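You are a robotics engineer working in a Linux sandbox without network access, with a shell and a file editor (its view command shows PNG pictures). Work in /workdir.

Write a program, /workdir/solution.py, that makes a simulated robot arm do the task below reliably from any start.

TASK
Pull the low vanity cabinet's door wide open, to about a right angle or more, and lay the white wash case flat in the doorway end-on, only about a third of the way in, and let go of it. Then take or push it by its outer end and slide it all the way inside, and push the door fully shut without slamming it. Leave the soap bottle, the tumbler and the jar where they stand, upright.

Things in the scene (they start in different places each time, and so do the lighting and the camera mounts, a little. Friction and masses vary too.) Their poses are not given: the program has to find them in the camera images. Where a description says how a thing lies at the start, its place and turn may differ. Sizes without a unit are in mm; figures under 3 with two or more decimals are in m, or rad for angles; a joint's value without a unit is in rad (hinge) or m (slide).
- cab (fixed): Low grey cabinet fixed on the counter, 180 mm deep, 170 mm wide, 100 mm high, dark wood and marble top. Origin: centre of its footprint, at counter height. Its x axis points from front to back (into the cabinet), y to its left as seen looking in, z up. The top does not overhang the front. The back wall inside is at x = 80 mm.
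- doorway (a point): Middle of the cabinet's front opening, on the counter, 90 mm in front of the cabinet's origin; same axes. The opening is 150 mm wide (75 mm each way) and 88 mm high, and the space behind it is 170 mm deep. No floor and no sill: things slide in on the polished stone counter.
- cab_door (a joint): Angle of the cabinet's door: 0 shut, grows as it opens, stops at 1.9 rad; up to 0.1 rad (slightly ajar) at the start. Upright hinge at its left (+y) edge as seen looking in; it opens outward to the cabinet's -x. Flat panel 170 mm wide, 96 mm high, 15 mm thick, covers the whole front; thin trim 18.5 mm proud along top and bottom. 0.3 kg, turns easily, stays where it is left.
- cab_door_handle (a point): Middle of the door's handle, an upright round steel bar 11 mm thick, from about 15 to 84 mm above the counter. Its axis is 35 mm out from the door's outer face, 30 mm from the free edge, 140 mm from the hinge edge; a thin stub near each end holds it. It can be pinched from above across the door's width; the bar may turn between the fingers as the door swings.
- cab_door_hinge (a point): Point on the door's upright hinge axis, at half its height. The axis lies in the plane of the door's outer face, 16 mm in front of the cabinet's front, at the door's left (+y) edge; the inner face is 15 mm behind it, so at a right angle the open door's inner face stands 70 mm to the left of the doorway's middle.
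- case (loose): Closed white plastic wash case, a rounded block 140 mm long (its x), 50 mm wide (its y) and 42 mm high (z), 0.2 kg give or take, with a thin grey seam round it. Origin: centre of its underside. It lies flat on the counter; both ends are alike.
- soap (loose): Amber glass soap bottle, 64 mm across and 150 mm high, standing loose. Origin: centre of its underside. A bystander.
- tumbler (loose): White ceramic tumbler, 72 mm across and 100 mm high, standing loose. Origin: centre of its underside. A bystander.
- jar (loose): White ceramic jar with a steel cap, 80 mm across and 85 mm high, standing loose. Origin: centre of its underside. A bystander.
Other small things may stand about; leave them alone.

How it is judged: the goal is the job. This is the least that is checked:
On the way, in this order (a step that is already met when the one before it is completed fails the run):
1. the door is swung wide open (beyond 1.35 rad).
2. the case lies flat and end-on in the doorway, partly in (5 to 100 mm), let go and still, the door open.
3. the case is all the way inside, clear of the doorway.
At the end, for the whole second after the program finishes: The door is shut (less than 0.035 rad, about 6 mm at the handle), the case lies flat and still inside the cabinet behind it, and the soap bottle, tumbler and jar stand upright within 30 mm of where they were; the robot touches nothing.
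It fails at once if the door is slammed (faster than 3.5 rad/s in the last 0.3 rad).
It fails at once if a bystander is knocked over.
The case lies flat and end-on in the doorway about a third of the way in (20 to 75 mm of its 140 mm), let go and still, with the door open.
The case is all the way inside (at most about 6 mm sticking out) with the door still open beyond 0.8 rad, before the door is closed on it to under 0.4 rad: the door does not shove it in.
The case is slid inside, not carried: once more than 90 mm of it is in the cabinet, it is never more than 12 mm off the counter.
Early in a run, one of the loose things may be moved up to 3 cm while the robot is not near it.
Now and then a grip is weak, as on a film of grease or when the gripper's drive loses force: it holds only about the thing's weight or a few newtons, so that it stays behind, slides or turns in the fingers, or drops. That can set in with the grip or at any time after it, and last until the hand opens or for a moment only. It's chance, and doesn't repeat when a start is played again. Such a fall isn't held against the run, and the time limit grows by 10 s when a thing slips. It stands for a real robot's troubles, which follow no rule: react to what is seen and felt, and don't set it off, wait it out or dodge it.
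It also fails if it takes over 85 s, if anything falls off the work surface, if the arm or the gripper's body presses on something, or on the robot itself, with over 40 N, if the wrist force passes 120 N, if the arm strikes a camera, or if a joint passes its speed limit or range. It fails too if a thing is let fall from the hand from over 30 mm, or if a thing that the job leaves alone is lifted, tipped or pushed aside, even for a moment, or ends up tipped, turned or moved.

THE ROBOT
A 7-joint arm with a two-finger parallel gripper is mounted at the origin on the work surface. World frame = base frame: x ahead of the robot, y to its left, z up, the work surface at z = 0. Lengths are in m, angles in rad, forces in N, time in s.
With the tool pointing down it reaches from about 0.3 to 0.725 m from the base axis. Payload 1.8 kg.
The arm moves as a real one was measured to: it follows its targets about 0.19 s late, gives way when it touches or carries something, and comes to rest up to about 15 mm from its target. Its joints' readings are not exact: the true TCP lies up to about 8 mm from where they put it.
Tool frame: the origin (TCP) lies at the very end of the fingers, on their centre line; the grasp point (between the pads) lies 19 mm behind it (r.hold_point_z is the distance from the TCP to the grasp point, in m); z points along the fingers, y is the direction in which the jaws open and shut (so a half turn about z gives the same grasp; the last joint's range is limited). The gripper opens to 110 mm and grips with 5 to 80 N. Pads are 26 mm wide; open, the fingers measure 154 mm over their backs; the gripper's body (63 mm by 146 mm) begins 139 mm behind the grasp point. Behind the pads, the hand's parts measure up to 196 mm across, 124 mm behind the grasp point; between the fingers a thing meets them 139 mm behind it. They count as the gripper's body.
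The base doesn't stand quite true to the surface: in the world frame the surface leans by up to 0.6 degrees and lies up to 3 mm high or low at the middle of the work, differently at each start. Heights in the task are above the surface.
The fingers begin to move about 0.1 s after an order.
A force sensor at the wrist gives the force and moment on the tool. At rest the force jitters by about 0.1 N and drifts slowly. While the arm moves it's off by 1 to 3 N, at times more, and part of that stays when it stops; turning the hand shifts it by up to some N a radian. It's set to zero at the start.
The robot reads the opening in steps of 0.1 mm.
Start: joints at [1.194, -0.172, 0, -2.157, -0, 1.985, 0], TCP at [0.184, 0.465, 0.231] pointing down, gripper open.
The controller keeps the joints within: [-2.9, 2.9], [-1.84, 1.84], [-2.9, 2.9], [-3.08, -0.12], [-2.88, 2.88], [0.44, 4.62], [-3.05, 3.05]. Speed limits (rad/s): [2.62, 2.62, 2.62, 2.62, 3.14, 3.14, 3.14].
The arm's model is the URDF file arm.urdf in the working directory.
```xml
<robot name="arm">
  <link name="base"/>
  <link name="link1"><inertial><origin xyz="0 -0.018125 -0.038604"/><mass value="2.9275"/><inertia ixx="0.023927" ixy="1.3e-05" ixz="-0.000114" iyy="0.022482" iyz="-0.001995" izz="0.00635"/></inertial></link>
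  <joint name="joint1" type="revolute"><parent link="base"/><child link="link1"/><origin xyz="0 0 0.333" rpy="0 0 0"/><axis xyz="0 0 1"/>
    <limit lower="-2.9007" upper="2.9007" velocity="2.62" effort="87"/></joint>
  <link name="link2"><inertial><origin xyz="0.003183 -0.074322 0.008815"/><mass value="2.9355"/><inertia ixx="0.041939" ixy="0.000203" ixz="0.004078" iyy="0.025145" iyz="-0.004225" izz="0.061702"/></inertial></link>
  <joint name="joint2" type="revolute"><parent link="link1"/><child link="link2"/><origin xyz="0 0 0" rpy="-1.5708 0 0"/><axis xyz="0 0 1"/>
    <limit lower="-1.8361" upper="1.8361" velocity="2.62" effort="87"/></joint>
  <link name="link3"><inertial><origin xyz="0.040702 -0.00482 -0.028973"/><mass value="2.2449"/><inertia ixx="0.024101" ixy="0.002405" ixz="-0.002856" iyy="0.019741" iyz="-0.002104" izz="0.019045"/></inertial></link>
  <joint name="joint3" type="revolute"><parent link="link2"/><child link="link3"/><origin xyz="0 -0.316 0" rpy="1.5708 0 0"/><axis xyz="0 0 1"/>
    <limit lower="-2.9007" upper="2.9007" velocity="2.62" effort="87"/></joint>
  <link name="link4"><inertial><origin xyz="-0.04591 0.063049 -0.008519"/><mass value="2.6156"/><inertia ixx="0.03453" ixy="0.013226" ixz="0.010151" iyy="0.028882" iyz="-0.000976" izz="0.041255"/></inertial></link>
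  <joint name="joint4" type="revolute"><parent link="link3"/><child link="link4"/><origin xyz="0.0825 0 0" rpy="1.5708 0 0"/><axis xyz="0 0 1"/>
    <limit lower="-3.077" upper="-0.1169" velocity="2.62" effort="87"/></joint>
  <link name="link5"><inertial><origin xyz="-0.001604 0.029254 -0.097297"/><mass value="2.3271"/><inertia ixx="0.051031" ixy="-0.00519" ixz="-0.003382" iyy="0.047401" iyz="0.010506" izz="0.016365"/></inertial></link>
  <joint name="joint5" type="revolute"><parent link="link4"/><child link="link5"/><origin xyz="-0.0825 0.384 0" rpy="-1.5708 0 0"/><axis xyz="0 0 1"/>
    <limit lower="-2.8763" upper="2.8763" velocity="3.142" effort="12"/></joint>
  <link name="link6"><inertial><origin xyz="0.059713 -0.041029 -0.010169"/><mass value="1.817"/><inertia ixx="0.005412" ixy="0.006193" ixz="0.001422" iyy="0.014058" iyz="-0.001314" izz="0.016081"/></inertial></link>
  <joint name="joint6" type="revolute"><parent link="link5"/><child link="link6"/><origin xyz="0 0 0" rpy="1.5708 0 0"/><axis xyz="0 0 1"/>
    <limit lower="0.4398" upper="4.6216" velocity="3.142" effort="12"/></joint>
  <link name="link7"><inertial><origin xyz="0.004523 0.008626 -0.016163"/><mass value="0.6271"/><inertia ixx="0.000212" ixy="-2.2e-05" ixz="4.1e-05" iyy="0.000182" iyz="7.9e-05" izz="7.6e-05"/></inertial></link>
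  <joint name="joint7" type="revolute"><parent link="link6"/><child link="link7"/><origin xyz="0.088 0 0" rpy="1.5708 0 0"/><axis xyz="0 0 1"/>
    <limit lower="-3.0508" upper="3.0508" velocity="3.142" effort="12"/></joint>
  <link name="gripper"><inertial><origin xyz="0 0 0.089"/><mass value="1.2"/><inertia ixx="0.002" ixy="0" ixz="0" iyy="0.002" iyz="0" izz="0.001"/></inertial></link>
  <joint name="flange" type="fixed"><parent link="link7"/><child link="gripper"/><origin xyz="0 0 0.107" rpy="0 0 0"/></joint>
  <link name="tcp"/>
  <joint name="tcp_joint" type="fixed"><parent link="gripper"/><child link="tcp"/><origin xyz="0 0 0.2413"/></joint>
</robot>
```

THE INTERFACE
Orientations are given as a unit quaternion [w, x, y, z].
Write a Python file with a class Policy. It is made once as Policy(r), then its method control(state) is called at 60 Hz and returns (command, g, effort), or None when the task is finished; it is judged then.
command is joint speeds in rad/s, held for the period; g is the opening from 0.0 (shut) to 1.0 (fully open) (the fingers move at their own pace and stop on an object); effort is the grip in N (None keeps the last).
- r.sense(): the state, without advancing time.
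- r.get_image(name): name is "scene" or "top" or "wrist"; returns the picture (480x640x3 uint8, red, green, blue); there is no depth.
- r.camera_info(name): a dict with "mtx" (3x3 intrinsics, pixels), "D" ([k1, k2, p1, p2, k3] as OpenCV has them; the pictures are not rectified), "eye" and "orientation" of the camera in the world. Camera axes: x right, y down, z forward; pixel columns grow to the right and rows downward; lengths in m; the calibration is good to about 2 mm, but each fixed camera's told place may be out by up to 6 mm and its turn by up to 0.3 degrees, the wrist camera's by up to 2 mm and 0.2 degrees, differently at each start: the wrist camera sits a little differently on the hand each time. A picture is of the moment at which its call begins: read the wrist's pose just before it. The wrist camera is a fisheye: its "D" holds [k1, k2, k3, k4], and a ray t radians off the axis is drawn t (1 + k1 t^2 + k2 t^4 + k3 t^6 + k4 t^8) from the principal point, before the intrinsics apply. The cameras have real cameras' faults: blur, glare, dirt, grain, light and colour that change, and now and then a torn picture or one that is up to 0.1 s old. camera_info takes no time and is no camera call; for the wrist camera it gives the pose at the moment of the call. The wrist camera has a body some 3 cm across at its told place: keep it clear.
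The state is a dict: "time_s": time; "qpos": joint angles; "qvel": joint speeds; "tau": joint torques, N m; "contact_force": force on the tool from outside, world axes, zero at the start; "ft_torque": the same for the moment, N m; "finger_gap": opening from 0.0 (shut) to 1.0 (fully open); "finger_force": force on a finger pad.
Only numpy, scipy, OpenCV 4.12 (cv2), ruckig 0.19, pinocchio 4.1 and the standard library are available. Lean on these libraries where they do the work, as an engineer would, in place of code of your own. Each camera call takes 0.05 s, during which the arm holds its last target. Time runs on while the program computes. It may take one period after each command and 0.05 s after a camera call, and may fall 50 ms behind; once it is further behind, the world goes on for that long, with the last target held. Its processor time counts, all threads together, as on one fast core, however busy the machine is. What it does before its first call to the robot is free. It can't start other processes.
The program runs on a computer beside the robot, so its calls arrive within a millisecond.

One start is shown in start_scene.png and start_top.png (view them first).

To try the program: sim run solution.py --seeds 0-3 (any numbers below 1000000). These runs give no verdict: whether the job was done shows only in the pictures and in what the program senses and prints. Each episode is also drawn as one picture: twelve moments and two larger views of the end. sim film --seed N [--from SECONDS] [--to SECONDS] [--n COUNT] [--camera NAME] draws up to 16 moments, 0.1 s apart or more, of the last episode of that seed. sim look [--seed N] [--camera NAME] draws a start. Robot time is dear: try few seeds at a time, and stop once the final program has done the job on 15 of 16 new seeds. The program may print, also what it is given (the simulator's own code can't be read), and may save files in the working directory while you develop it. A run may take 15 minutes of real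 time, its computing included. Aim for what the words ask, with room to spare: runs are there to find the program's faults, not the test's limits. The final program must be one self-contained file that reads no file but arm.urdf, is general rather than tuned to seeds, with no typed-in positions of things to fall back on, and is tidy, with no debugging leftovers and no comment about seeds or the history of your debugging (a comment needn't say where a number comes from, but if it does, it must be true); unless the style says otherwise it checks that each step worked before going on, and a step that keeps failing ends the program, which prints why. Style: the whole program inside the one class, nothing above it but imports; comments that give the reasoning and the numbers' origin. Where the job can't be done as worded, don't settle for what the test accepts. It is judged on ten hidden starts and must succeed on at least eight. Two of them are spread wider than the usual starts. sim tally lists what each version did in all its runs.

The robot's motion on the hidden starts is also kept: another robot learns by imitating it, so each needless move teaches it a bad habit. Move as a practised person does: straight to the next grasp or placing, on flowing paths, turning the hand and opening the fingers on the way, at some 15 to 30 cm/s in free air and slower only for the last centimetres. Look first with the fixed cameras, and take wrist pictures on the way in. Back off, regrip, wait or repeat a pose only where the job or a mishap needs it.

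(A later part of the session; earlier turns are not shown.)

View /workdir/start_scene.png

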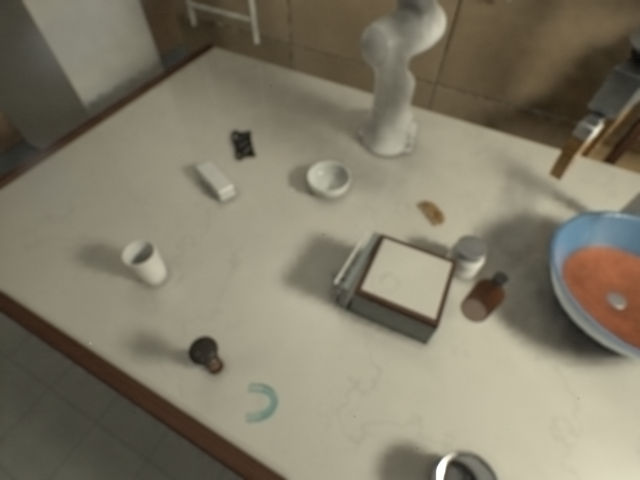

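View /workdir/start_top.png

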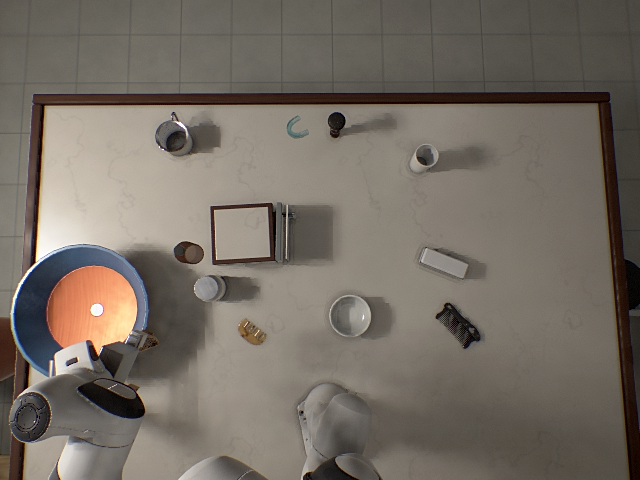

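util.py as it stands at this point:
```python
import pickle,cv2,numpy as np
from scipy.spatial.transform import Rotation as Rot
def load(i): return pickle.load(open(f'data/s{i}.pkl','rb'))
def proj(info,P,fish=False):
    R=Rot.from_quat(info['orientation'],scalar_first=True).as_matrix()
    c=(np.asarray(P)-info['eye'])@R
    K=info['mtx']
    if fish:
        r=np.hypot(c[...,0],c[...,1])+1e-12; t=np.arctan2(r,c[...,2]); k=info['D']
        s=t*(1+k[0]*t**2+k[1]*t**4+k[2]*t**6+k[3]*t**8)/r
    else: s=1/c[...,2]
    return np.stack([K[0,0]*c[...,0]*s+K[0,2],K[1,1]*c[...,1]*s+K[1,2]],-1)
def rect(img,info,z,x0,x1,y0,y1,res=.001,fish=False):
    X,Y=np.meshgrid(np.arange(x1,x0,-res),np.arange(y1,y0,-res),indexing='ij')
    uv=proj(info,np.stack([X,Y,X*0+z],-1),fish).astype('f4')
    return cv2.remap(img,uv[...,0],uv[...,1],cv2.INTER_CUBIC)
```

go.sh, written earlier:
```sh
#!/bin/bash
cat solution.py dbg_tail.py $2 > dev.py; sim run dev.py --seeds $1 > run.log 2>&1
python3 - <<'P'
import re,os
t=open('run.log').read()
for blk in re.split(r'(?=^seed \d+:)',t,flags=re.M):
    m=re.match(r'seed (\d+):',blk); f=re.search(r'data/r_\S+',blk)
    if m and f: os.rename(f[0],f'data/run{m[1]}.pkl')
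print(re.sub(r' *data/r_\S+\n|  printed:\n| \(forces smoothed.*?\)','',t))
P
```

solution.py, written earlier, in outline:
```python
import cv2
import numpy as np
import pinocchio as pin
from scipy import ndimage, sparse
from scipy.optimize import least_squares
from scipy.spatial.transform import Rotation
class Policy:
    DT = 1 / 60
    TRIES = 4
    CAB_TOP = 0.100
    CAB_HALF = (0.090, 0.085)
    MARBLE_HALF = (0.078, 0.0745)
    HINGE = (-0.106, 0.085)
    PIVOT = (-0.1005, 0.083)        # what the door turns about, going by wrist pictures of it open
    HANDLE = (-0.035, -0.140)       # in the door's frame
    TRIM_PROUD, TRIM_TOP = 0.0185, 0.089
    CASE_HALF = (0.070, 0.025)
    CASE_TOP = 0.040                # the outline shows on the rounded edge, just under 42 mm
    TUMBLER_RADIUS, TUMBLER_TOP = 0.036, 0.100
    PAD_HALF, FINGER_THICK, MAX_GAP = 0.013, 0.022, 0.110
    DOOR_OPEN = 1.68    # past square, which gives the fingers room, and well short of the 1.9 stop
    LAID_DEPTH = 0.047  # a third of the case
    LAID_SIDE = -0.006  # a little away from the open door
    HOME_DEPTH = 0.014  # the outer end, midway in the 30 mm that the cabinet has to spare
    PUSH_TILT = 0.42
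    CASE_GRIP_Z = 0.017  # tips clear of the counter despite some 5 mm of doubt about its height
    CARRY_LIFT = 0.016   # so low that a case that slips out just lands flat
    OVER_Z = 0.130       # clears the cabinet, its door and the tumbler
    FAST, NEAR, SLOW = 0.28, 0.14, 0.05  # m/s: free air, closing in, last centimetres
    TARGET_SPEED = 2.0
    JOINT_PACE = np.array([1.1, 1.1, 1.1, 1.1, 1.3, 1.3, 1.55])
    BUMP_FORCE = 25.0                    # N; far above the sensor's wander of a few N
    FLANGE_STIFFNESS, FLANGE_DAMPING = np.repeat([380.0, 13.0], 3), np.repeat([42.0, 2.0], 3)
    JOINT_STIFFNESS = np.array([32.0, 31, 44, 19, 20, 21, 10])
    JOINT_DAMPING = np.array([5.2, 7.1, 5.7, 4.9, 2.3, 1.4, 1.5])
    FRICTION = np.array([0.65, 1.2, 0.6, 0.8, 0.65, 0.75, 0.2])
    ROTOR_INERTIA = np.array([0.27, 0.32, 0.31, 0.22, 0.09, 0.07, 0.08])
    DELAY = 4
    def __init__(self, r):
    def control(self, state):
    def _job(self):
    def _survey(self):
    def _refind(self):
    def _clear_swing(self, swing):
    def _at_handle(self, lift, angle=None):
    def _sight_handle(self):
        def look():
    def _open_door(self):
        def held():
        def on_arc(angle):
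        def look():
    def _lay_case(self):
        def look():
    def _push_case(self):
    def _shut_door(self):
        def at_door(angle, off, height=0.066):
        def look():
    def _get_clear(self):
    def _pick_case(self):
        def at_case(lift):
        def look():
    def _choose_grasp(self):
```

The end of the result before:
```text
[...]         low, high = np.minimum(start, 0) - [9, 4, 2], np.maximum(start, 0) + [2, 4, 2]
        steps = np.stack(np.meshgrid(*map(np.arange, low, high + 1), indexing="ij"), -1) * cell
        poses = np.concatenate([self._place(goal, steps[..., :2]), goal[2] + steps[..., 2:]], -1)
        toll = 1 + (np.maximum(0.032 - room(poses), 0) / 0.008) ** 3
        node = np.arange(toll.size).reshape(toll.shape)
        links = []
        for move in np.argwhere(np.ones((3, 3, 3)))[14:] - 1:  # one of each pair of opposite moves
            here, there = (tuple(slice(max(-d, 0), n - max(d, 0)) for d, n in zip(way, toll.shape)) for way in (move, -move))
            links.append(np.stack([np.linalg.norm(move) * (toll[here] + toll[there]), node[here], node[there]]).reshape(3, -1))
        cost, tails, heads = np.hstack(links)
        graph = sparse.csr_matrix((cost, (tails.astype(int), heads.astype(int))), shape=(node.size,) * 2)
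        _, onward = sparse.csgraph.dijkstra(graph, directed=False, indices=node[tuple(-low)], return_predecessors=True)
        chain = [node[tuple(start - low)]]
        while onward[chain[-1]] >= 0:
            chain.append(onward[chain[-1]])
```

```bash
cd /workdir; cat > tv2.py <<'E'
from util import *
from solution import Policy
np.set_printoptions(precision=3,suppress=True,linewidth=200)
class R:
    hold_point_z=.0189
    def __init__(s,d): s.d=d; s.k=0
    def sense(s): return s.d['state']
    def camera_info(s,n): return s.d[n+'_info']
    def get_image(s,n): s.k+=1; return s.d[n][s.k%2]
def rim(self,view,frame,m=125,res=.002):
    edges = self._edges(view, frame, self.TUMBLER_TOP, m + 20, res, signed=False)[..., :2]; score=0
    for a in np.arange(48) * np.pi / 24:
        i, j = (20 + round((self.TUMBLER_RADIUS - 0.001) * f(a) / res) for f in (np.cos, np.sin))
        score = score + edges[i:i + 2 * m + 1, j:j + 2 * m + 1] @ np.float32([np.cos(2 * a), np.sin(2 * a)])
    return score/48
def two(S):
    S=S.copy(); _,a,_,p=cv2.minMaxLoc(S); cv2.circle(S,p,30,0,-1); return '%.2f/%.2f'%(a,S.max()),p
for i in range(24):
    P=Policy(R(load(i))); v=P._look('top',2); w=P._look('scene',2); P._find_cabinet(v); P._find_case(v); cab,case=P.cab,P.case
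    try: P._find_cabinet(w); dc=P.cab-cab
    except RuntimeError: dc=None
    P.cab=cab
    c,s=P._match(w,np.array([.5,0,0]),.04,((P.CASE_HALF,0),),.5,np.arange(-1.57,1.57,.07),.003)
    fr=np.r_[P._place(cab,(-.4,-.03)),cab[2]]; a,b=rim(P,v,fr),rim(P,w,fr)
    print(i,dc,c-case,'%.2f'%s,two(a),two(b),two((a+cv2.dilate(b,np.ones((13,13))))/2))
E
python3 tv2.py
```

```text
0 [-0.011 -0.003  0.   ] [-0.264 -0.188  2.06 ] 0.62 ('0.82/0.35', (85, 128)) ('0.67/0.38', (89, 124)) ('0.74/0.36', (85, 128))
1 [ 0.01 -0.01  0.  ] [-0.223 -0.036 -0.35 ] 0.67 ('0.84/0.38', (123, 114)) ('0.67/0.50', (120, 110)) ('0.75/0.40', (123, 114))
2 [-0.006 -0.     0.   ] [-0.247 -0.047 -0.07 ] 0.59 ('0.87/0.40', (58, 69)) ('0.69/0.41', (60, 73)) ('0.78/0.33', (58, 69))
3 [0.003 0.004 0.   ] [-0.206 -0.101 -0.7  ] 0.59 ('0.83/0.40', (116, 153)) ('0.67/0.40', (115, 157)) ('0.75/0.35', (116, 153))
4 [0.   0.   0.01] [-0.22  -0.204  1.98 ] 0.72 ('0.83/0.37', (24, 139)) ('0.71/0.53', (23, 138)) ('0.77/0.34', (24, 139))
5 [ 0.003 -0.002  0.01 ] [ 0.01  -0.001  0.02 ] 0.59 ('0.81/0.46', (59, 166)) ('0.69/0.44', (55, 165)) ('0.75/0.30', (59, 166))
6 None [-0.251  0.021  2.21 ] 0.68 ('0.59/0.45', (64, 134)) ('0.49/0.42', (61, 136)) ('0.54/0.33', (64, 134))
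7 [0.    0.003 0.01 ] [-0.262 -0.088  1.96 ] 0.62 ('0.85/0.44', (68, 72)) ('0.67/0.40', (69, 73)) ('0.76/0.41', (68, 72))
8 [0.008 0.001 0.   ] [-0.185 -0.012 -0.02 ] 0.61 ('0.84/0.58', (154, 70)) ('0.56/0.41', (151, 70)) ('0.70/0.36', (154, 70))
9 [-0.008  0.003  0.   ] [-0.002  0.005  0.   ] 0.57 ('0.83/0.51', (130, 107)) ('0.74/0.39', (133, 108)) ('0.79/0.31', (130, 107))
10 [ 0.003  0.004 -0.01 ] [-0.14  -0.018 -0.42 ] 0.54 ('0.86/0.49', (72, 111)) ('0.69/0.40', (70, 113)) ('0.78/0.34', (72, 111))
11 [ 0.01  -0.003  0.01 ] [0.097 0.576 2.38 ] 0.56 ('0.80/0.53', (1, 46)) ('0.53/0.46', (0, 45)) ('0.67/0.29', (1, 46))
12 [ 0.002 -0.002  0.   ] [-0.234 -0.166  1.91 ] 0.67 ('0.79/0.38', (90, 123)) ('0.75/0.39', (91, 121)) ('0.77/0.35', (90, 123))
13 [-0.006 -0.002  0.01 ] [-0.176 -0.087  1.8  ] 0.71 ('0.83/0.41', (70, 145)) ('0.70/0.40', (72, 143)) ('0.76/0.27', (70, 145))
14 [ 0.004 -0.002  0.   ] [-0.117  0.004 -0.51 ] 0.54 ('0.88/0.43', (83, 153)) ('0.73/0.39', (82, 152)) ('0.81/0.28', (83, 153))
15 [ 0.003 -0.003  0.   ] [-0.246 -0.036 -0.58 ] 0.58 ('0.81/0.37', (29, 20)) ('0.43/0.42', (27, 20)) ('0.62/0.25', (29, 20))
16 [ 0.008  0.009 -0.01 ] [-0.135 -0.148  0.05 ] 0.75 ('0.78/0.41', (102, 125)) ('0.65/0.35', (100, 130)) ('0.72/0.32', (102, 125))
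17 [ 0.012 -0.006  0.   ] [-0.174  0.025 -0.68 ] 0.63 ('0.87/0.40', (96, 164)) ('0.67/0.30', (89, 161)) ('0.77/0.23', (96, 164))
18 [ 0.002 -0.002  0.   ] [-0.141 -0.036 -0.44 ] 0.64 ('0.79/0.39', (78, 93)) ('0.69/0.40', (78, 93)) ('0.74/0.34', (78, 93))
19 [-0.004 -0.002  0.   ] [-0.248 -0.196 -0.4  ] 0.61 ('0.85/0.45', (60, 92)) ('0.67/0.38', (62, 89)) ('0.76/0.35', (60, 92))
20 [ 0.004  0.    -0.01 ] [-0.127 -0.102 -0.67 ] 0.63 ('0.86/0.34', (61, 70)) ('0.67/0.40', (62, 69)) ('0.77/0.29', (61, 70))
21 [-0.005 -0.007  0.   ] [-0.327 -0.04   2.12 ] 0.76 ('0.85/0.48', (65, 123)) ('0.69/0.39', (67, 118)) ('0.77/0.37', (65, 123))
22 None [-0.27  -0.171 -0.07 ] 0.59 ('0.71/0.45', (97, 149)) ('0.46/0.34', (98, 152)) ('0.59/0.28', (97, 149))
23 [-0.003  0.005  0.   ] [-0.338 -0.088  1.87 ] 0.57 ('0.84/0.59', (73, 54)) ('0.56/0.40', (75, 56)) ('0.70/0.40', (73, 54))
```

```bash
cd /workdir && cat -n solution.py | sed -n 1,520p
```

```bash
cd /workdir && cat -n solution.py | sed -n '521,800p'
```

```bash
cd /workdir && cat -n solution.py | sed -n '801,1200p'; cat dbg_tail.py; cat ed.py; cat go.sh
```

```text
     1	import cv2
     2	import numpy as np
     3	import pinocchio as pin
     4	from scipy import ndimage, sparse
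     5	from scipy.optimize import least_squares
     6	from scipy.spatial.transform import Rotation
     7	
     8	
     9	class Policy:
    10	    """Open the vanity cabinet, lay the wash case in its doorway, push it in, shut the door.
    11	
    12	    The job is a generator that yields once a control period. It leads a "carrot" pose
    13	    along straight legs; a moving average rounds these into one flowing path, which a
    14	    joint servo follows. A step that sees or feels trouble raises RuntimeError; the hand
    15	    then gets clear, looks again and retries.
    16	
    17	    A hand pose is (x, y, z, yaw, tilt): the wrist camera is on the side that yaw points
    18	    to, and with positive tilt the fingertips lead that way. A thing's pose is (x, y, yaw).
    19	    The top camera gives first estimates. The wrist camera corrects them on the way in: its
    20	    pose comes from the joint readings, so it shares their error, which then cancels.
    21	    """
    22	
    23	    DT = 1 / 60
    24	    TRIES = 4
    25	
    26	    # Sizes from the task; the marble's size and the trim's height were measured in wrist pictures.
    27	    CAB_TOP = 0.100
    28	    CAB_HALF = (0.090, 0.085)
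    29	    MARBLE_HALF = (0.078, 0.0745)
    30	    HINGE = (-0.106, 0.085)
    31	    PIVOT = (-0.1005, 0.083)        # what the door turns about, going by wrist pictures of it open
    32	    HANDLE = (-0.035, -0.140)       # in the door's frame
    33	    TRIM_PROUD, TRIM_TOP = 0.0185, 0.089
    34	    CASE_HALF = (0.070, 0.025)
    35	    CASE_TOP = 0.040                # the outline shows on the rounded edge, just under 42 mm
    36	    TUMBLER_RADIUS, TUMBLER_TOP = 0.036, 0.100
    37	    PAD_HALF, FINGER_THICK, MAX_GAP = 0.013, 0.022, 0.110
    38	
    39	    DOOR_OPEN = 1.68    # past square, which gives the fingers room, and well short of the 1.9 stop
    40	    LAID_DEPTH = 0.047  # a third of the case
    41	    LAID_SIDE = -0.006  # a little away from the open door
    42	    HOME_DEPTH = 0.014  # the outer end, midway in the 30 mm that the cabinet has to spare
    43	
    44	    # Leaning back leaves the fingers about 15 mm short of the cabinet's top when the case is home.
    45	    PUSH_TILT = 0.42
    46	    CASE_GRIP_Z = 0.017  # tips clear of the counter despite some 5 mm of doubt about its height
    47	    CARRY_LIFT = 0.016   # so low that a case that slips out just lands flat
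    48	    OVER_Z = 0.130       # clears the cabinet, its door and the tumbler
    49	
    50	    FAST, NEAR, SLOW = 0.28, 0.14, 0.05  # m/s: free air, closing in, last centimetres
    51	    # The arm's target was seen to move at 2.07 rad/s at most; the path leaves room for its lead.
    52	    TARGET_SPEED = 2.0
    53	    JOINT_PACE = np.array([1.1, 1.1, 1.1, 1.1, 1.3, 1.3, 1.55])
    54	    BUMP_FORCE = 25.0                    # N; far above the sensor's wander of a few N
    55	
    56	    # The arm's own controller, fitted to a logged test move (to 1.3 mrad): springs and dampers
    57	    # at the flange and in the joints, dry friction, rotor inertia, and about four periods' delay.
    58	    FLANGE_STIFFNESS, FLANGE_DAMPING = np.repeat([380.0, 13.0], 3), np.repeat([42.0, 2.0], 3)
    59	    JOINT_STIFFNESS = np.array([32.0, 31, 44, 19, 20, 21, 10])
    60	    JOINT_DAMPING = np.array([5.2, 7.1, 5.7, 4.9, 2.3, 1.4, 1.5])
    61	    FRICTION = np.array([0.65, 1.2, 0.6, 0.8, 0.65, 0.75, 0.2])
    62	    ROTOR_INERTIA = np.array([0.27, 0.32, 0.31, 0.22, 0.09, 0.07, 0.08])
    63	    DELAY = 4
    64	
    65	    def __init__(self, r):
    66	        cv2.setNumThreads(1)
    67	        self.r = r
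    68	        self.model = pin.buildModelFromUrdf("arm.urdf")
    69	        self.model.gravity.setZero()  # the arm carries its own weight
    70	        self.data = self.model.createData()
    71	        self.tcp, self.flange = self.model.getFrameId("tcp"), self.model.getFrameId("gripper")
    72	        window = np.hanning(29)[1:-1]  # 0.45 s: a start to FAST stays near 1.2 m/s^2
    73	        self.window = window / window.sum()
    74	        self.gap, self.effort = self.MAX_GAP, 20.0
    75	        self.floor = 0.0  # the counter's height as the joint readings have it
    76	        self.cab = self.door = self.case = self.tumbler = None
    77	        self.top_shift = np.zeros(2)  # from the top camera's places to the arm's
    78	        self.case_seen = self.case_in = self.holding = self.lost = False
    79	        self.last_look = -1.0
    80	        self.clock = None
    81	        self.job = self._job()
    82	
    83	    def control(self, state):
    84	        self.state = state
    85	        if self.clock is None:
    86	            self.clock = state["time_s"]
    87	            self.target = state["qpos"].copy()
    88	            self._halt()
    89	            self.start = self.carrot
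    90	        # Camera calls take time, so the path may have to advance by several periods.
    91	        while self.clock < self.state["time_s"] + self.DT / 2:
    92	            try:
    93	                next(self.job)
    94	            except StopIteration:
    95	                return None
    96	            self._advance_path()
    97	            self.state = self.r.sense()
    98	            self.clock += self.DT
    99	            if self.state["time_s"] - self.clock > 0.15:  # a long pause is not made up for
   100	                self.clock = self.state["time_s"]
   101	        return self._servo(), self.gap / self.MAX_GAP, self.effort
   102	
   103	    # ------------------------------------------------------------------ the job
   104	
   105	    def _job(self):
   106	        steps = (("finding the things", self._survey),
   107	                 ("opening the door", self._open_door),
   108	                 ("laying the case in the doorway", self._lay_case),
   109	                 ("pushing the case in", self._push_case),
   110	                 ("shutting the door", self._shut_door))
   111	        for name, step in steps:
   112	            for attempt in range(self.TRIES):
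   113	                try:
   114	                    if attempt:
   115	                        yield from self._get_clear()
   116	                        yield from self._refind()
   117	                    yield from step()
   118	                    break
   119	                except RuntimeError as trouble:
   120	                    print(f"{self.state['time_s']:.1f} s, {name}: {trouble}")
   121	            else:
   122	                print(f"Stopped: {name} failed {self.TRIES} times.")
   123	                return
   124	        print("Done: the case is inside and the door is shut.")
   125	
   126	    def _survey(self):
   127	        yield
   128	        view = self._look("top", frames=3)
   129	        self._find_cabinet(view)
   130	        self._find_case(view)
   131	        self._find_tumbler(view)
   132	
   133	    def _refind(self):
   134	        """If track of something was lost, go back out of the top camera's way and look afresh."""
   135	        if self.lost:
   136	            yield from self._travel(np.r_[self.carrot[:2], self.start[2] - 0.03, self.carrot[3:]])
   137	            yield from self._go([self.start], self.FAST)
   138	            yield from self._settle()
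   139	            view = self._look("top", frames=3)
   140	            self.door, _ = self._match_door(view, self.cab, np.arange(0, 1.92, 0.005))
   141	            self._find_tumbler(view)
   142	            if not self.case_in:
   143	                self._find_case(view)
   144	            self.lost = False
   145	
   146	    def _clear_swing(self, swing):
   147	        """The opening door would sweep the case along, so first set the case down further out."""
   148	        grasp = yield from self._pick_case()
   149	        spots = self._place(self.cab, self._grid(np.arange(-0.44, -0.2, 0.01), np.arange(-0.12, 0.25, 0.01)))
   150	        spots = np.c_[spots.reshape(-1, 2), np.full(spots[..., 0].size, self.cab[2])]
   151	        spots = spots[np.abs(np.hypot(spots[:, 0], spots[:, 1]) - 0.56) < 0.14]  # in easy reach
   152	        # Room for the hand as well, since it must take the case again beside the open door.
   153	        obstacles = np.vstack([swing, self._obstacles()])
   154	        room = np.minimum(self._room(spots, self._case_box(), obstacles),
   155	                          self._room(spots, self._finger_box(*grasp), obstacles))
   156	        aside = np.abs(self._local(self.cab, spots[:, :2])[:, 1])  # the lane to the doorway is the surest ground
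   157	        way = sum(np.linalg.norm(spots[:, :2] - end[:2], axis=1) for end in (self.case, self.cab))
   158	        yield from self._carry_case(spots[np.argmax(np.minimum(room, 0.025) - 0.05 * way - 0.05 * aside)], grasp)
   159	        yield from self._rise()
   160	
   161	    def _at_handle(self, lift, angle=None):
   162	        """The grasp on the handle, raised by lift."""
   163	        # The fingers take the top 27 mm of the bar. Holding 3.5 mm out doubles the room
   164	        # between pad and trim.
   165	        frame = self._door_frame(self.door if angle is None else angle)
   166	        return self._pose(frame, self.HANDLE[0] - 0.0035, self.HANDLE[1], 0.057 + lift, 0)
   167	
   168	    def _sight_handle(self):
   169	        """Come in to just above the handle, correcting the cabinet's place on the way."""
   170	        fixes = []
   171	
   172	        def look():
   173	            if self._look_due() and np.linalg.norm(self._hand()[:3] - self._at_handle(0.095)[:3]) < 0.045:
   174	                self._fix_cabinet(fixes)
   175	
   176	        self.gap = 0.040
   177	        yield from self._travel(self._at_handle(0.115 if self.carrot[2] > 0.18 else 0.085))
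   178	        yield from self._go([lambda: self._at_handle(0.065)], 0.08, look)
   179	        yield from self._look_until(look, fixes, 3, "the wrist camera does not find the cabinet")
   180	
   181	    def _open_door(self):
   182	        yield from self._sight_handle()
   183	        if self.door > 1.55:  # an earlier try got it far enough
   184	            return
   185	        # If the arm hides the case, allow for its having been moved.
   186	        margin = 0.004 if self._update_loose_things() or self.case_seen else 0.02
   187	        swing = np.vstack([self._door_discs(a) for a in np.linspace(self.door, self.DOOR_OPEN, 24)])
   188	        if self.tumbler is not None and self._room(np.r_[self.tumbler, 0], (0, 0, 0), swing) < self.TUMBLER_RADIUS - 0.01:
   189	            raise RuntimeError("the tumbler stands in the door's swing")
   190	        if self._room(self.case, self._case_box(), swing) < margin:
   191	            yield from self._clear_swing(swing)
   192	            yield from self._sight_handle()
   193	        yield from self._go([self._at_handle(0.02)], 0.10)
   194	        yield from self._go([self._at_handle(0)], self.SLOW)
   195	        yield from self._grip(0.011, 18.0, "the fingers missed the handle")
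   196	        zero = self.state["contact_force"].copy()
   197	        give = np.zeros(5)
   198	
   199	        def held():
   200	            if self._opening() < 0.004:
   201	                raise RuntimeError("the handle slipped out")
   202	            hand = self._hand()
   203	            self.door = self.cab[2] - hand[3]
   204	            # The hinge is known to a few mm only, so the hand yields to a pull along the door.
   205	            along = np.cross([0, 0, 1], self._heading(hand, 3))
   206	            pull = (self.state["contact_force"] - zero) @ along
   207	            give[:3] += 0.0007 * self.DT * (pull - np.clip(pull, -2, 2)) * along
   208	
   209	        def on_arc(angle):
   210	            return lambda: self._at_handle(0, angle) + give
   211	
   212	        yield from self._go([on_arc(a) for a in np.linspace(self.door, self.DOOR_OPEN, 30)], 0.16, held)
   213	        yield from self._wait(0.42, held)
   214	        self._halt()  # takes the strain off, so that the hand does not jump when it lets go
   215	        yield from self._release(0.040)
   216	
   217	        # The bar has stayed between the pads; pictures on the way up confirm where the door is.
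   218	        fixes = []
   219	
   220	        def look():
   221	            if self._look_due():
   222	                self._fix_cabinet(fixes)
   223	
   224	        yield from self._go([self.carrot + [0, 0, self.OVER_Z - 0.057, 0, 0]], 0.20, look)
   225	        yield from self._look_until(look, fixes, 1, "the wrist camera does not find the door")
   226	        if self.door < 1.55:
   227	            raise RuntimeError(f"the door is open only {self.door:.2f} rad")
   228	
   229	    def _lay_case(self):
   230	        self._update_loose_things()
   231	        grasp = yield from self._pick_case()
   232	        middle = -self.CAB_HALF[0] + self.LAID_DEPTH - self.CASE_HALF[0]
   233	        goal = np.r_[self._place(self.cab, (middle, self.LAID_SIDE)), self.cab[2]]
   234	        yield from self._carry_case(goal, grasp)
   235	
   236	        # Draw the open fingers back along the case; that also brings its outer end into view.
   237	        fixes = []
   238	        end = self._place(self.case, (-self.CASE_HALF[0], 0))
   239	
   240	        def look():
   241	            if self._look_due() and self._local(self.cab, self._hand()[:2])[0] < self._local(self.cab, end)[0] + 0.04:
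   242	                self._fix_case(fixes)
   243	
   244	        yield from self._go([lambda: self._behind_case(0.016)], self.NEAR, look)
   245	        yield from self._look_until(look, fixes, 2, "the case is not in the doorway")
   246	        x, y = self._local(self.cab, self.case[:2])
   247	        depth = x + self.CASE_HALF[0] + self.CAB_HALF[0]
   248	        skew = self.case[2] - self.cab[2]
   249	        if not (0.024 < depth < 0.068 and abs(y) < 0.030 and abs(skew) < 0.15):
   250	            raise RuntimeError(f"the case lies {1000 * depth:.0f} mm in, {1000 * y:.0f} mm aside, {skew:.2f} rad askew")
   251	
   252	    def _push_case(self):
   253	        if self._hand()[2] > self.floor + self.CASE_TOP:  # only after a failed try
   254	            behind = self._behind_case(0.016)
   255	            self.gap = 0.022
   256	            yield from self._travel(np.r_[behind[:2] - 0.03 * self._heading(behind), self.floor + self.OVER_Z, behind[3:]])
   257	            yield from self._go([behind], self.NEAR)
   258	        # Two fingertips 22 mm apart steer the case straight, and no grip is there to fail.
   259	        yield from self._wait(0.2)
   260	        self.gap = 0.022
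   261	        yield from self._wait(0.2)
   262	        side = np.clip(self._local(self.cab, self.case[:2])[1], -0.02, 0.015)
   263	        tip = -self.CAB_HALF[0] + self.HOME_DEPTH - self.PAD_HALF * np.cos(self.PUSH_TILT)
< truncated lines 264-267 >
...H_TILT)
   268	            if (yield from self._go([goal], speed, blocked)):
   269	                self._halt()
   270	                break
   271	        else:
   272	            yield from self._settle(blocked, tolerance=0.002)
   273	        end = self._local(self.cab, self._hand()[:2])[0] + self.PAD_HALF * np.cos(self.PUSH_TILT)
   274	        self.case = np.r_[self._place(self.cab, (end + self.CASE_HALF[0], side)), self.cab[2]]
   275	
   276	        self.gap = 0.0
   277	        yield from self._go([self._pose(self.cab, -0.125, side, 0.05, self.PUSH_TILT)], 0.18)
   278	        yield from self._go([self._pose(self.cab, -0.170, 0.015, self.OVER_Z, 0.2)], 0.22)
   279	        if end < -self.CAB_HALF[0] + 0.003:
   280	            raise RuntimeError("something stopped the push short")
   281	        self._check_case_inside()
   282	        self.case_in = True
   283	
   284	    def _shut_door(self):
   285	        def at_door(angle, off, height=0.066):
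   286	            # The shut fingers push 45 mm inward of the handle, and need not turn with the door.
   287	            xy = self._place(self._door_frame(angle), (-self.PAD_HALF - off, -0.095))
   288	            return np.r_[xy, self.floor + height, self.cab[2], 0.1]
   289	
   290	        clear = self.TRIM_PROUD + 0.015
   291	        self.gap = 0.0
   292	        yield from self._travel(at_door(self.door, clear, self.OVER_Z - 0.005))
   293	        yield from self._go([at_door(self.door, clear)], 0.18)
   294	        # The door turns at about 1.4 rad/s, then at 0.7, and meets the cabinet at 0.3.
   295	        if self.door > 0.35:
   296	            yield from self._go([at_door(a, 0.005) for a in np.linspace(self.door - 0.1, 0.3, 25)], 0.135)
   297	        shut = self._force_watch(self._heading(self.cab, 3), 5.0)
   298	        for goal, speed in ((at_door(0, 0.008), 0.065), (at_door(0, -0.014), 0.028)):
   299	            if (yield from self._go([goal], speed, shut)):
   300	                break
   301	        else:
   302	            yield from self._settle(shut)
   303	        self._halt()
   304	        self.door = 0.0
   305	
   306	        fixes = []
   307	
   308	        def look():
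   309	            if self._look_due() and self._hand()[2] > self.floor + 0.085:
   310	                self._fix_cabinet(fixes)
   311	
   312	        yield from self._go([at_door(0, clear, 0.075), at_door(0, clear + 0.012, self.OVER_Z)], self.NEAR)
   313	        yield from self._look_until(look, fixes, 2, "the wrist camera does not find the door")
   314	        if self.door > 0.025:
   315	            raise RuntimeError(f"the door is still open {self.door:.3f} rad")
   316	        yield from self._settle()
   317	
   318	    def _get_clear(self):
   319	        """After trouble: stop, let go of whatever is held, and rise above things."""
   320	        if np.linalg.norm(self.state["contact_force"]) > 12:
   321	            self._halt()
   322	        if self.holding:
   323	            yield from self._set_down(self.carrot)
   324	        elif self.gap == 0 and self._opening() > 0.004:
   325	            yield from self._release(min(self._opening() + 0.025, self.MAX_GAP))
   326	        yield from self._rise()
   327	        yield from self._settle()
   328	
   329	    # ------------------------------------------------------------------ handling the case
   330	
   331	    def _pick_case(self):
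   332	        """Take the case across its width; returns the grasp (offset, gap, tilt)."""
   333	        grasp = self._choose_grasp()
   334	        fixes = []
   335	
   336	        def at_case(lift):
   337	            return self._pose(self.case, grasp[0], 0, self.CASE_GRIP_Z + lift, grasp[2])
   338	
   339	        def look():
   340	            hand = self._hand()
   341	            if self._look_due() and np.linalg.norm(hand[:2] - self.case[:2]) < 0.07 and abs(hand[3] - self.case[2]) < 0.4:
   342	                self._fix_case(fixes)
   343	
   344	        self.gap = 0.084
   345	        yield from self._travel(at_case(self.OVER_Z - self.CASE_GRIP_Z), look)
   346	        yield from self._look_until(look, fixes, 1, "the case is not where it was seen")
   347	        grasp = self._choose_grasp()
   348	        self.gap = grasp[1]
   349	        yield from self._go([lambda: at_case(0.05)], self.NEAR, look)
   350	        yield from self._look_until(look, fixes, 3, "the case is not where it was seen")
   351	        yield from self._go([at_case(0.015)], 0.11)
   352	        yield from self._go([at_case(0)], self.SLOW)
   353	        yield from self._grip(2 * self.CASE_HALF[1], 30.0, "the fingers missed the case")
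   354	        self.holding = True
   355	        return grasp
   356	
   357	    def _choose_grasp(self):
   358	        """The middle of the case, the hand facing the cabinet, unless room or reach forbid it."""
   359	        inside = self._local(self.cab, self.case[:2])[0] > -self.CAB_HALF[0] - 0.01
   360	        options = [(offset, gap, tilt) for offset in ((-0.045,) if inside else (0, -0.02, 0.012, -0.045))
   361	                   for gap in (0.078, 0.066) for tilt in (0.2, 0.0)]
   362	        obstacles = self._obstacles()
   363	        yaw = self._end_on(self.case[2], self.cab[2])
   364	        for case in (np.r_[self.case[:2], yaw], np.r_[self.case[:2], yaw - np.pi]):  # the ends are alike
   365	            room = {grasp: min(self._room(case, self._finger_box(*grasp), obstacles), 0.012) for grasp in options}
   366	            for grasp in sorted(options, key=room.get, reverse=True):
   367	                if room[grasp] > -0.004 and self._reachable(self._pose(case, grasp[0], 0, self.OVER_Z, grasp[2])):
   368	                    self.case = case
   369	                    return grasp
   370	        raise RuntimeError("there is no room or reach to take the case")
   371	
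   372	    def _carry_case(self, goal, grasp):
   373	        """Carry the held case to goal, set it down and let go."""
   374	        offset, gap, tilt = grasp
   375	
   376	        def hand(case, lift):
   377	            return self._pose(case, offset, 0, self.CASE_GRIP_Z + lift, tilt)
   378	
   379	        def held():
   380	            if self._opening() < 0.036:
   381	                self.holding = False
   382	                raise RuntimeError("the case slipped out")
   383	            pose = self._hand()
   384	            self.case = np.r_[pose[:2] - offset * self._heading(pose), pose[3]]
   385	
   386	        route = self._low_route(goal, grasp)
   387	        if route is None:
   388	            # Hemmed in: go over the top, and come down with the case clear of the cabinet's front.
   389	            clear = np.r_[goal[:2] - (self.LAID_DEPTH + 0.015) * self._heading(self.cab), goal[2]]
   390	            path = [hand(self.case, self.OVER_Z), hand(clear, self.OVER_Z), hand(clear, self.CARRY_LIFT)]
   391	        else:
   392	            path = [hand(self.case, 0.6 * self.CARRY_LIFT)] + [hand(p, self.CARRY_LIFT) for p in route[1:-1]]
   393	        yield from self._go(path, 0.19, held)
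   394	        yield from self._go([hand(goal, 0.6 * self.CARRY_LIFT)], 0.10, held)
   395	        yield from self._set_down(hand(goal, 0), gap)
   396	        self.case = goal.copy()
   397	
   398	    def _set_down(self, pose, gap=0.078):
   399	        """Lower the case at pose until the counter bears it, and let go."""
   400	        pose = np.r_[pose[:2], self.floor + self.CASE_GRIP_Z, pose[3:]]
   401	        if self.carrot[2] > pose[2] + 0.02:
   402	            yield from self._go([pose + [0, 0, 0.015, 0, 0]], 0.10)
   403	        landed = self._force_watch(np.array([0, 0, -1.0]), 5.0)
   404	        if not (yield from self._go([pose - [0, 0, 0.004, 0, 0]], 0.04, landed)):
   405	            yield from self._settle(landed)
   406	        self._halt()
   407	        self.holding = False
   408	        yield from self._release(gap)
   409	
   410	    def _behind_case(self, clear):
   411	        """The pushing pose, with the fingertips that far behind the case's outer end."""
   412	        case = np.r_[self.case[:2], self._end_on(self.case[2], self.cab[2])]
   413	        spot = np.r_[self._place(case, (-self.CASE_HALF[0] - self.PAD_HALF - clear, 0)), self.cab[2]]
   414	        cramped = self._room(spot, self._finger_box(0, self.gap, 0.2), self._obstacles()[-1:]) < 0.008
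   415	        return self._pose(spot, 0, 0, self.CASE_GRIP_Z, 0.0 if cramped else 0.2)
   416	
   417	    # ------------------------------------------------------------------ room to move
   418	
   419	    def _door_discs(self, angle):
   420	        """The door with its trim and handle, seen from above, as discs (x, y, radius)."""
   421	        centres = [(-0.002, y) for y in np.linspace(-0.010, -0.158, 8)] + [self.HANDLE]
   422	        return np.c_[self._place(self._door_frame(angle), centres), [0.018] * 8 + [0.006]]
   423	
   424	    def _obstacles(self):
   425	        walls = self._place(self.cab, self._grid(np.linspace(-0.084, 0.084, 8), (-0.08, 0.08)).reshape(-1, 2))
   426	        discs = [np.c_[walls, np.full(len(walls), 0.007)], self._door_discs(self.door)]
   427	        if self.tumbler is not None:
   428	            # 6 mm more, as the top camera and the arm disagree by about that.
   429	            discs.append([np.r_[self.tumbler, self.TUMBLER_RADIUS + 0.006]])
   430	        return np.vstack(discs)
   431	
   432	    def _case_box(self):
   433	        return (0.0, *self.CASE_HALF)
   434	
   435	    def _finger_box(self, offset, gap, tilt):
   436	        """What the fingers cover below the cabinet's top, as (centre x, half length, half width)."""
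   437	        lean = (self.CAB_TOP - self.CASE_GRIP_Z) * np.tan(tilt) / 2
   438	        return offset - lean, self.PAD_HALF + lean, gap / 2 + 0.8 * self.FINGER_THICK
   439	
   440	    @staticmethod
   441	    def _room(poses, box, discs):
   442	        """Least distance from a box, placed at each of poses, to the discs."""
   443	        poses = np.asarray(poses)[..., None, :]
   444	        dx, dy = discs[:, 0] - poses[..., 0], discs[:, 1] - poses[..., 1]
   445	        c, s = np.cos(poses[..., 2]), np.sin(poses[..., 2])
   446	        x, y = np.abs(c * dx + s * dy - box[0]) - box[1], np.abs(c * dy - s * dx) - box[2]
   447	        outside = np.sqrt(np.maximum(x, 0) ** 2 + np.maximum(y, 0) ** 2)
   448	        return (outside + np.minimum(np.maximum(x, y), 0) - discs[:, 2]).min(-1)
   449	
   450	    def _low_route(self, goal, grasp):
   451	        """Case poses along a short way to goal, just above the counter, or None if there is none.
   452	
   453	        A shortest path on a grid of poses, where tight places cost more, is then pulled smooth.
   454	        """
   455	        obstacles = self._obstacles()
   456	        boxes = self._case_box(), self._finger_box(grasp[0], 2 * self.CASE_HALF[1], grasp[2])
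   457	
   458	        def room(poses):
   459	            reach = 0.75 - np.hypot(poses[..., 0], poses[..., 1])
   460	            return np.minimum(reach, np.minimum(*(self._room(poses, box, obstacles) for box in boxes)))
   461	
   462	        # The grid lies in the goal's frame and stays near the two ends; a yaw step moves
   463	        # the case's ends about as far as a step of place does.
   464	        cell = np.array([0.012, 0.012, 0.15])
   465	        start = np.round(np.r_[self._local(goal, self.case[:2]), self.case[2] - goal[2]] / cell).astype(int)
   466	        low, high = np.minimum(start, 0) - [9, 4, 2], np.maximum(start, 0) + [2, 4, 2]
   467	        steps = np.stack(np.meshgrid(*map(np.arange, low, high + 1), indexing="ij"), -1) * cell
   468	        poses = np.concatenate([self._place(goal, steps[..., :2]), goal[2] + steps[..., 2:]], -1)
   469	        toll = 1 + (np.maximum(0.032 - room(poses), 0) / 0.008) ** 3
   470	        node = np.arange(toll.size).reshape(toll.shape)
   471	        links = []
   472	        for move in np.argwhere(np.ones((3, 3, 3)))[14:] - 1:  # one of each pair of opposite moves
   473	            here, there = (tuple(slice(max(-d, 0), n - max(d, 0)) for d, n in zip(way, toll.shape)) for way in (move, -move))
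   474	            links.append(np.stack([np.linalg.norm(move) * (toll[here] + toll[there]), node[here], node[there]]).reshape(3, -1))
   475	        cost, tails, heads = np.hstack(links)
   476	        graph = sparse.csr_matrix((cost, (tails.astype(int), heads.astype(int))), shape=(node.size,) * 2)
   477	        _, onward = sparse.csgraph.dijkstra(graph, directed=False, indices=node[tuple(-low)], return_predecessors=True)
   478	        chain = [node[tuple(start - low)]]
   479	        while onward[chain[-1]] >= 0:
   480	            chain.append(onward[chain[-1]])
   481	        route = np.vstack([self.case, poses.reshape(-1, 3)[chain[1:-1]], goal])
   482	
   483	        least = np.minimum(room(route), 0.028) - 0.002
   484	        for _ in range(40):
   485	            smooth = ndimage.uniform_filter1d(route, 3, axis=0)
   486	            fine = room(smooth) >= least
   487	            fine[[0, -1]] = False
   488	            route[fine] = smooth[fine]
   489	        # The ends are where they are; away from them, 12 mm covers the rounding of the path.
   490	        free, gain = room(route), 0.003 * np.arange(len(route)) - 0.003
   491	        return route if np.all(free >= np.minimum(0.012, np.minimum(free[0] + gain, free[-1] + gain[::-1]))) else None
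   492	
   493	    # ------------------------------------------------------------------ motion
   494	
   495	    def _go(self, goals, speed, each=None):
   496	        """Lead the carrot through goals (poses, or functions that give one as estimates change).
   497	
   498	        each is called once a period; if it returns True the move ends early, returning True.
   499	        """
   500	        left = self.DT
   501	        for goal in goals:
   502	            while True:
   503	                step = (goal() if callable(goal) else goal) - self.carrot
   504	                need = max(np.linalg.norm(step[:3]) / speed, np.abs(self._joint_step(step) / self.JOINT_PACE).max())
   505	                if need <= left:
   506	                    self.carrot, left = self.carrot + step, left - need
   507	                    break
   508	                self.carrot, left = self.carrot + step * left / need, self.DT
   509	                if (yield from self._wait(self.DT, each)):
   510	                    return True
   511	        return False
   512	
   513	    def _joint_step(self, step):
   514	        """To first order, the change of the joints that a step of the carrot takes."""
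   515	        turn = step[3] * np.array([0, 0, 1]) + step[4] * np.cross(self._heading(self.carrot, 3), [0, 0, 1])
   516	        return self._jacobian(self.q_carrot)[1] @ np.r_[step[:3], turn]
   517	
   518	    def _wait(self, seconds, each=None):
   519	        for _ in range(round(seconds / self.DT)):
   520	            yield
```

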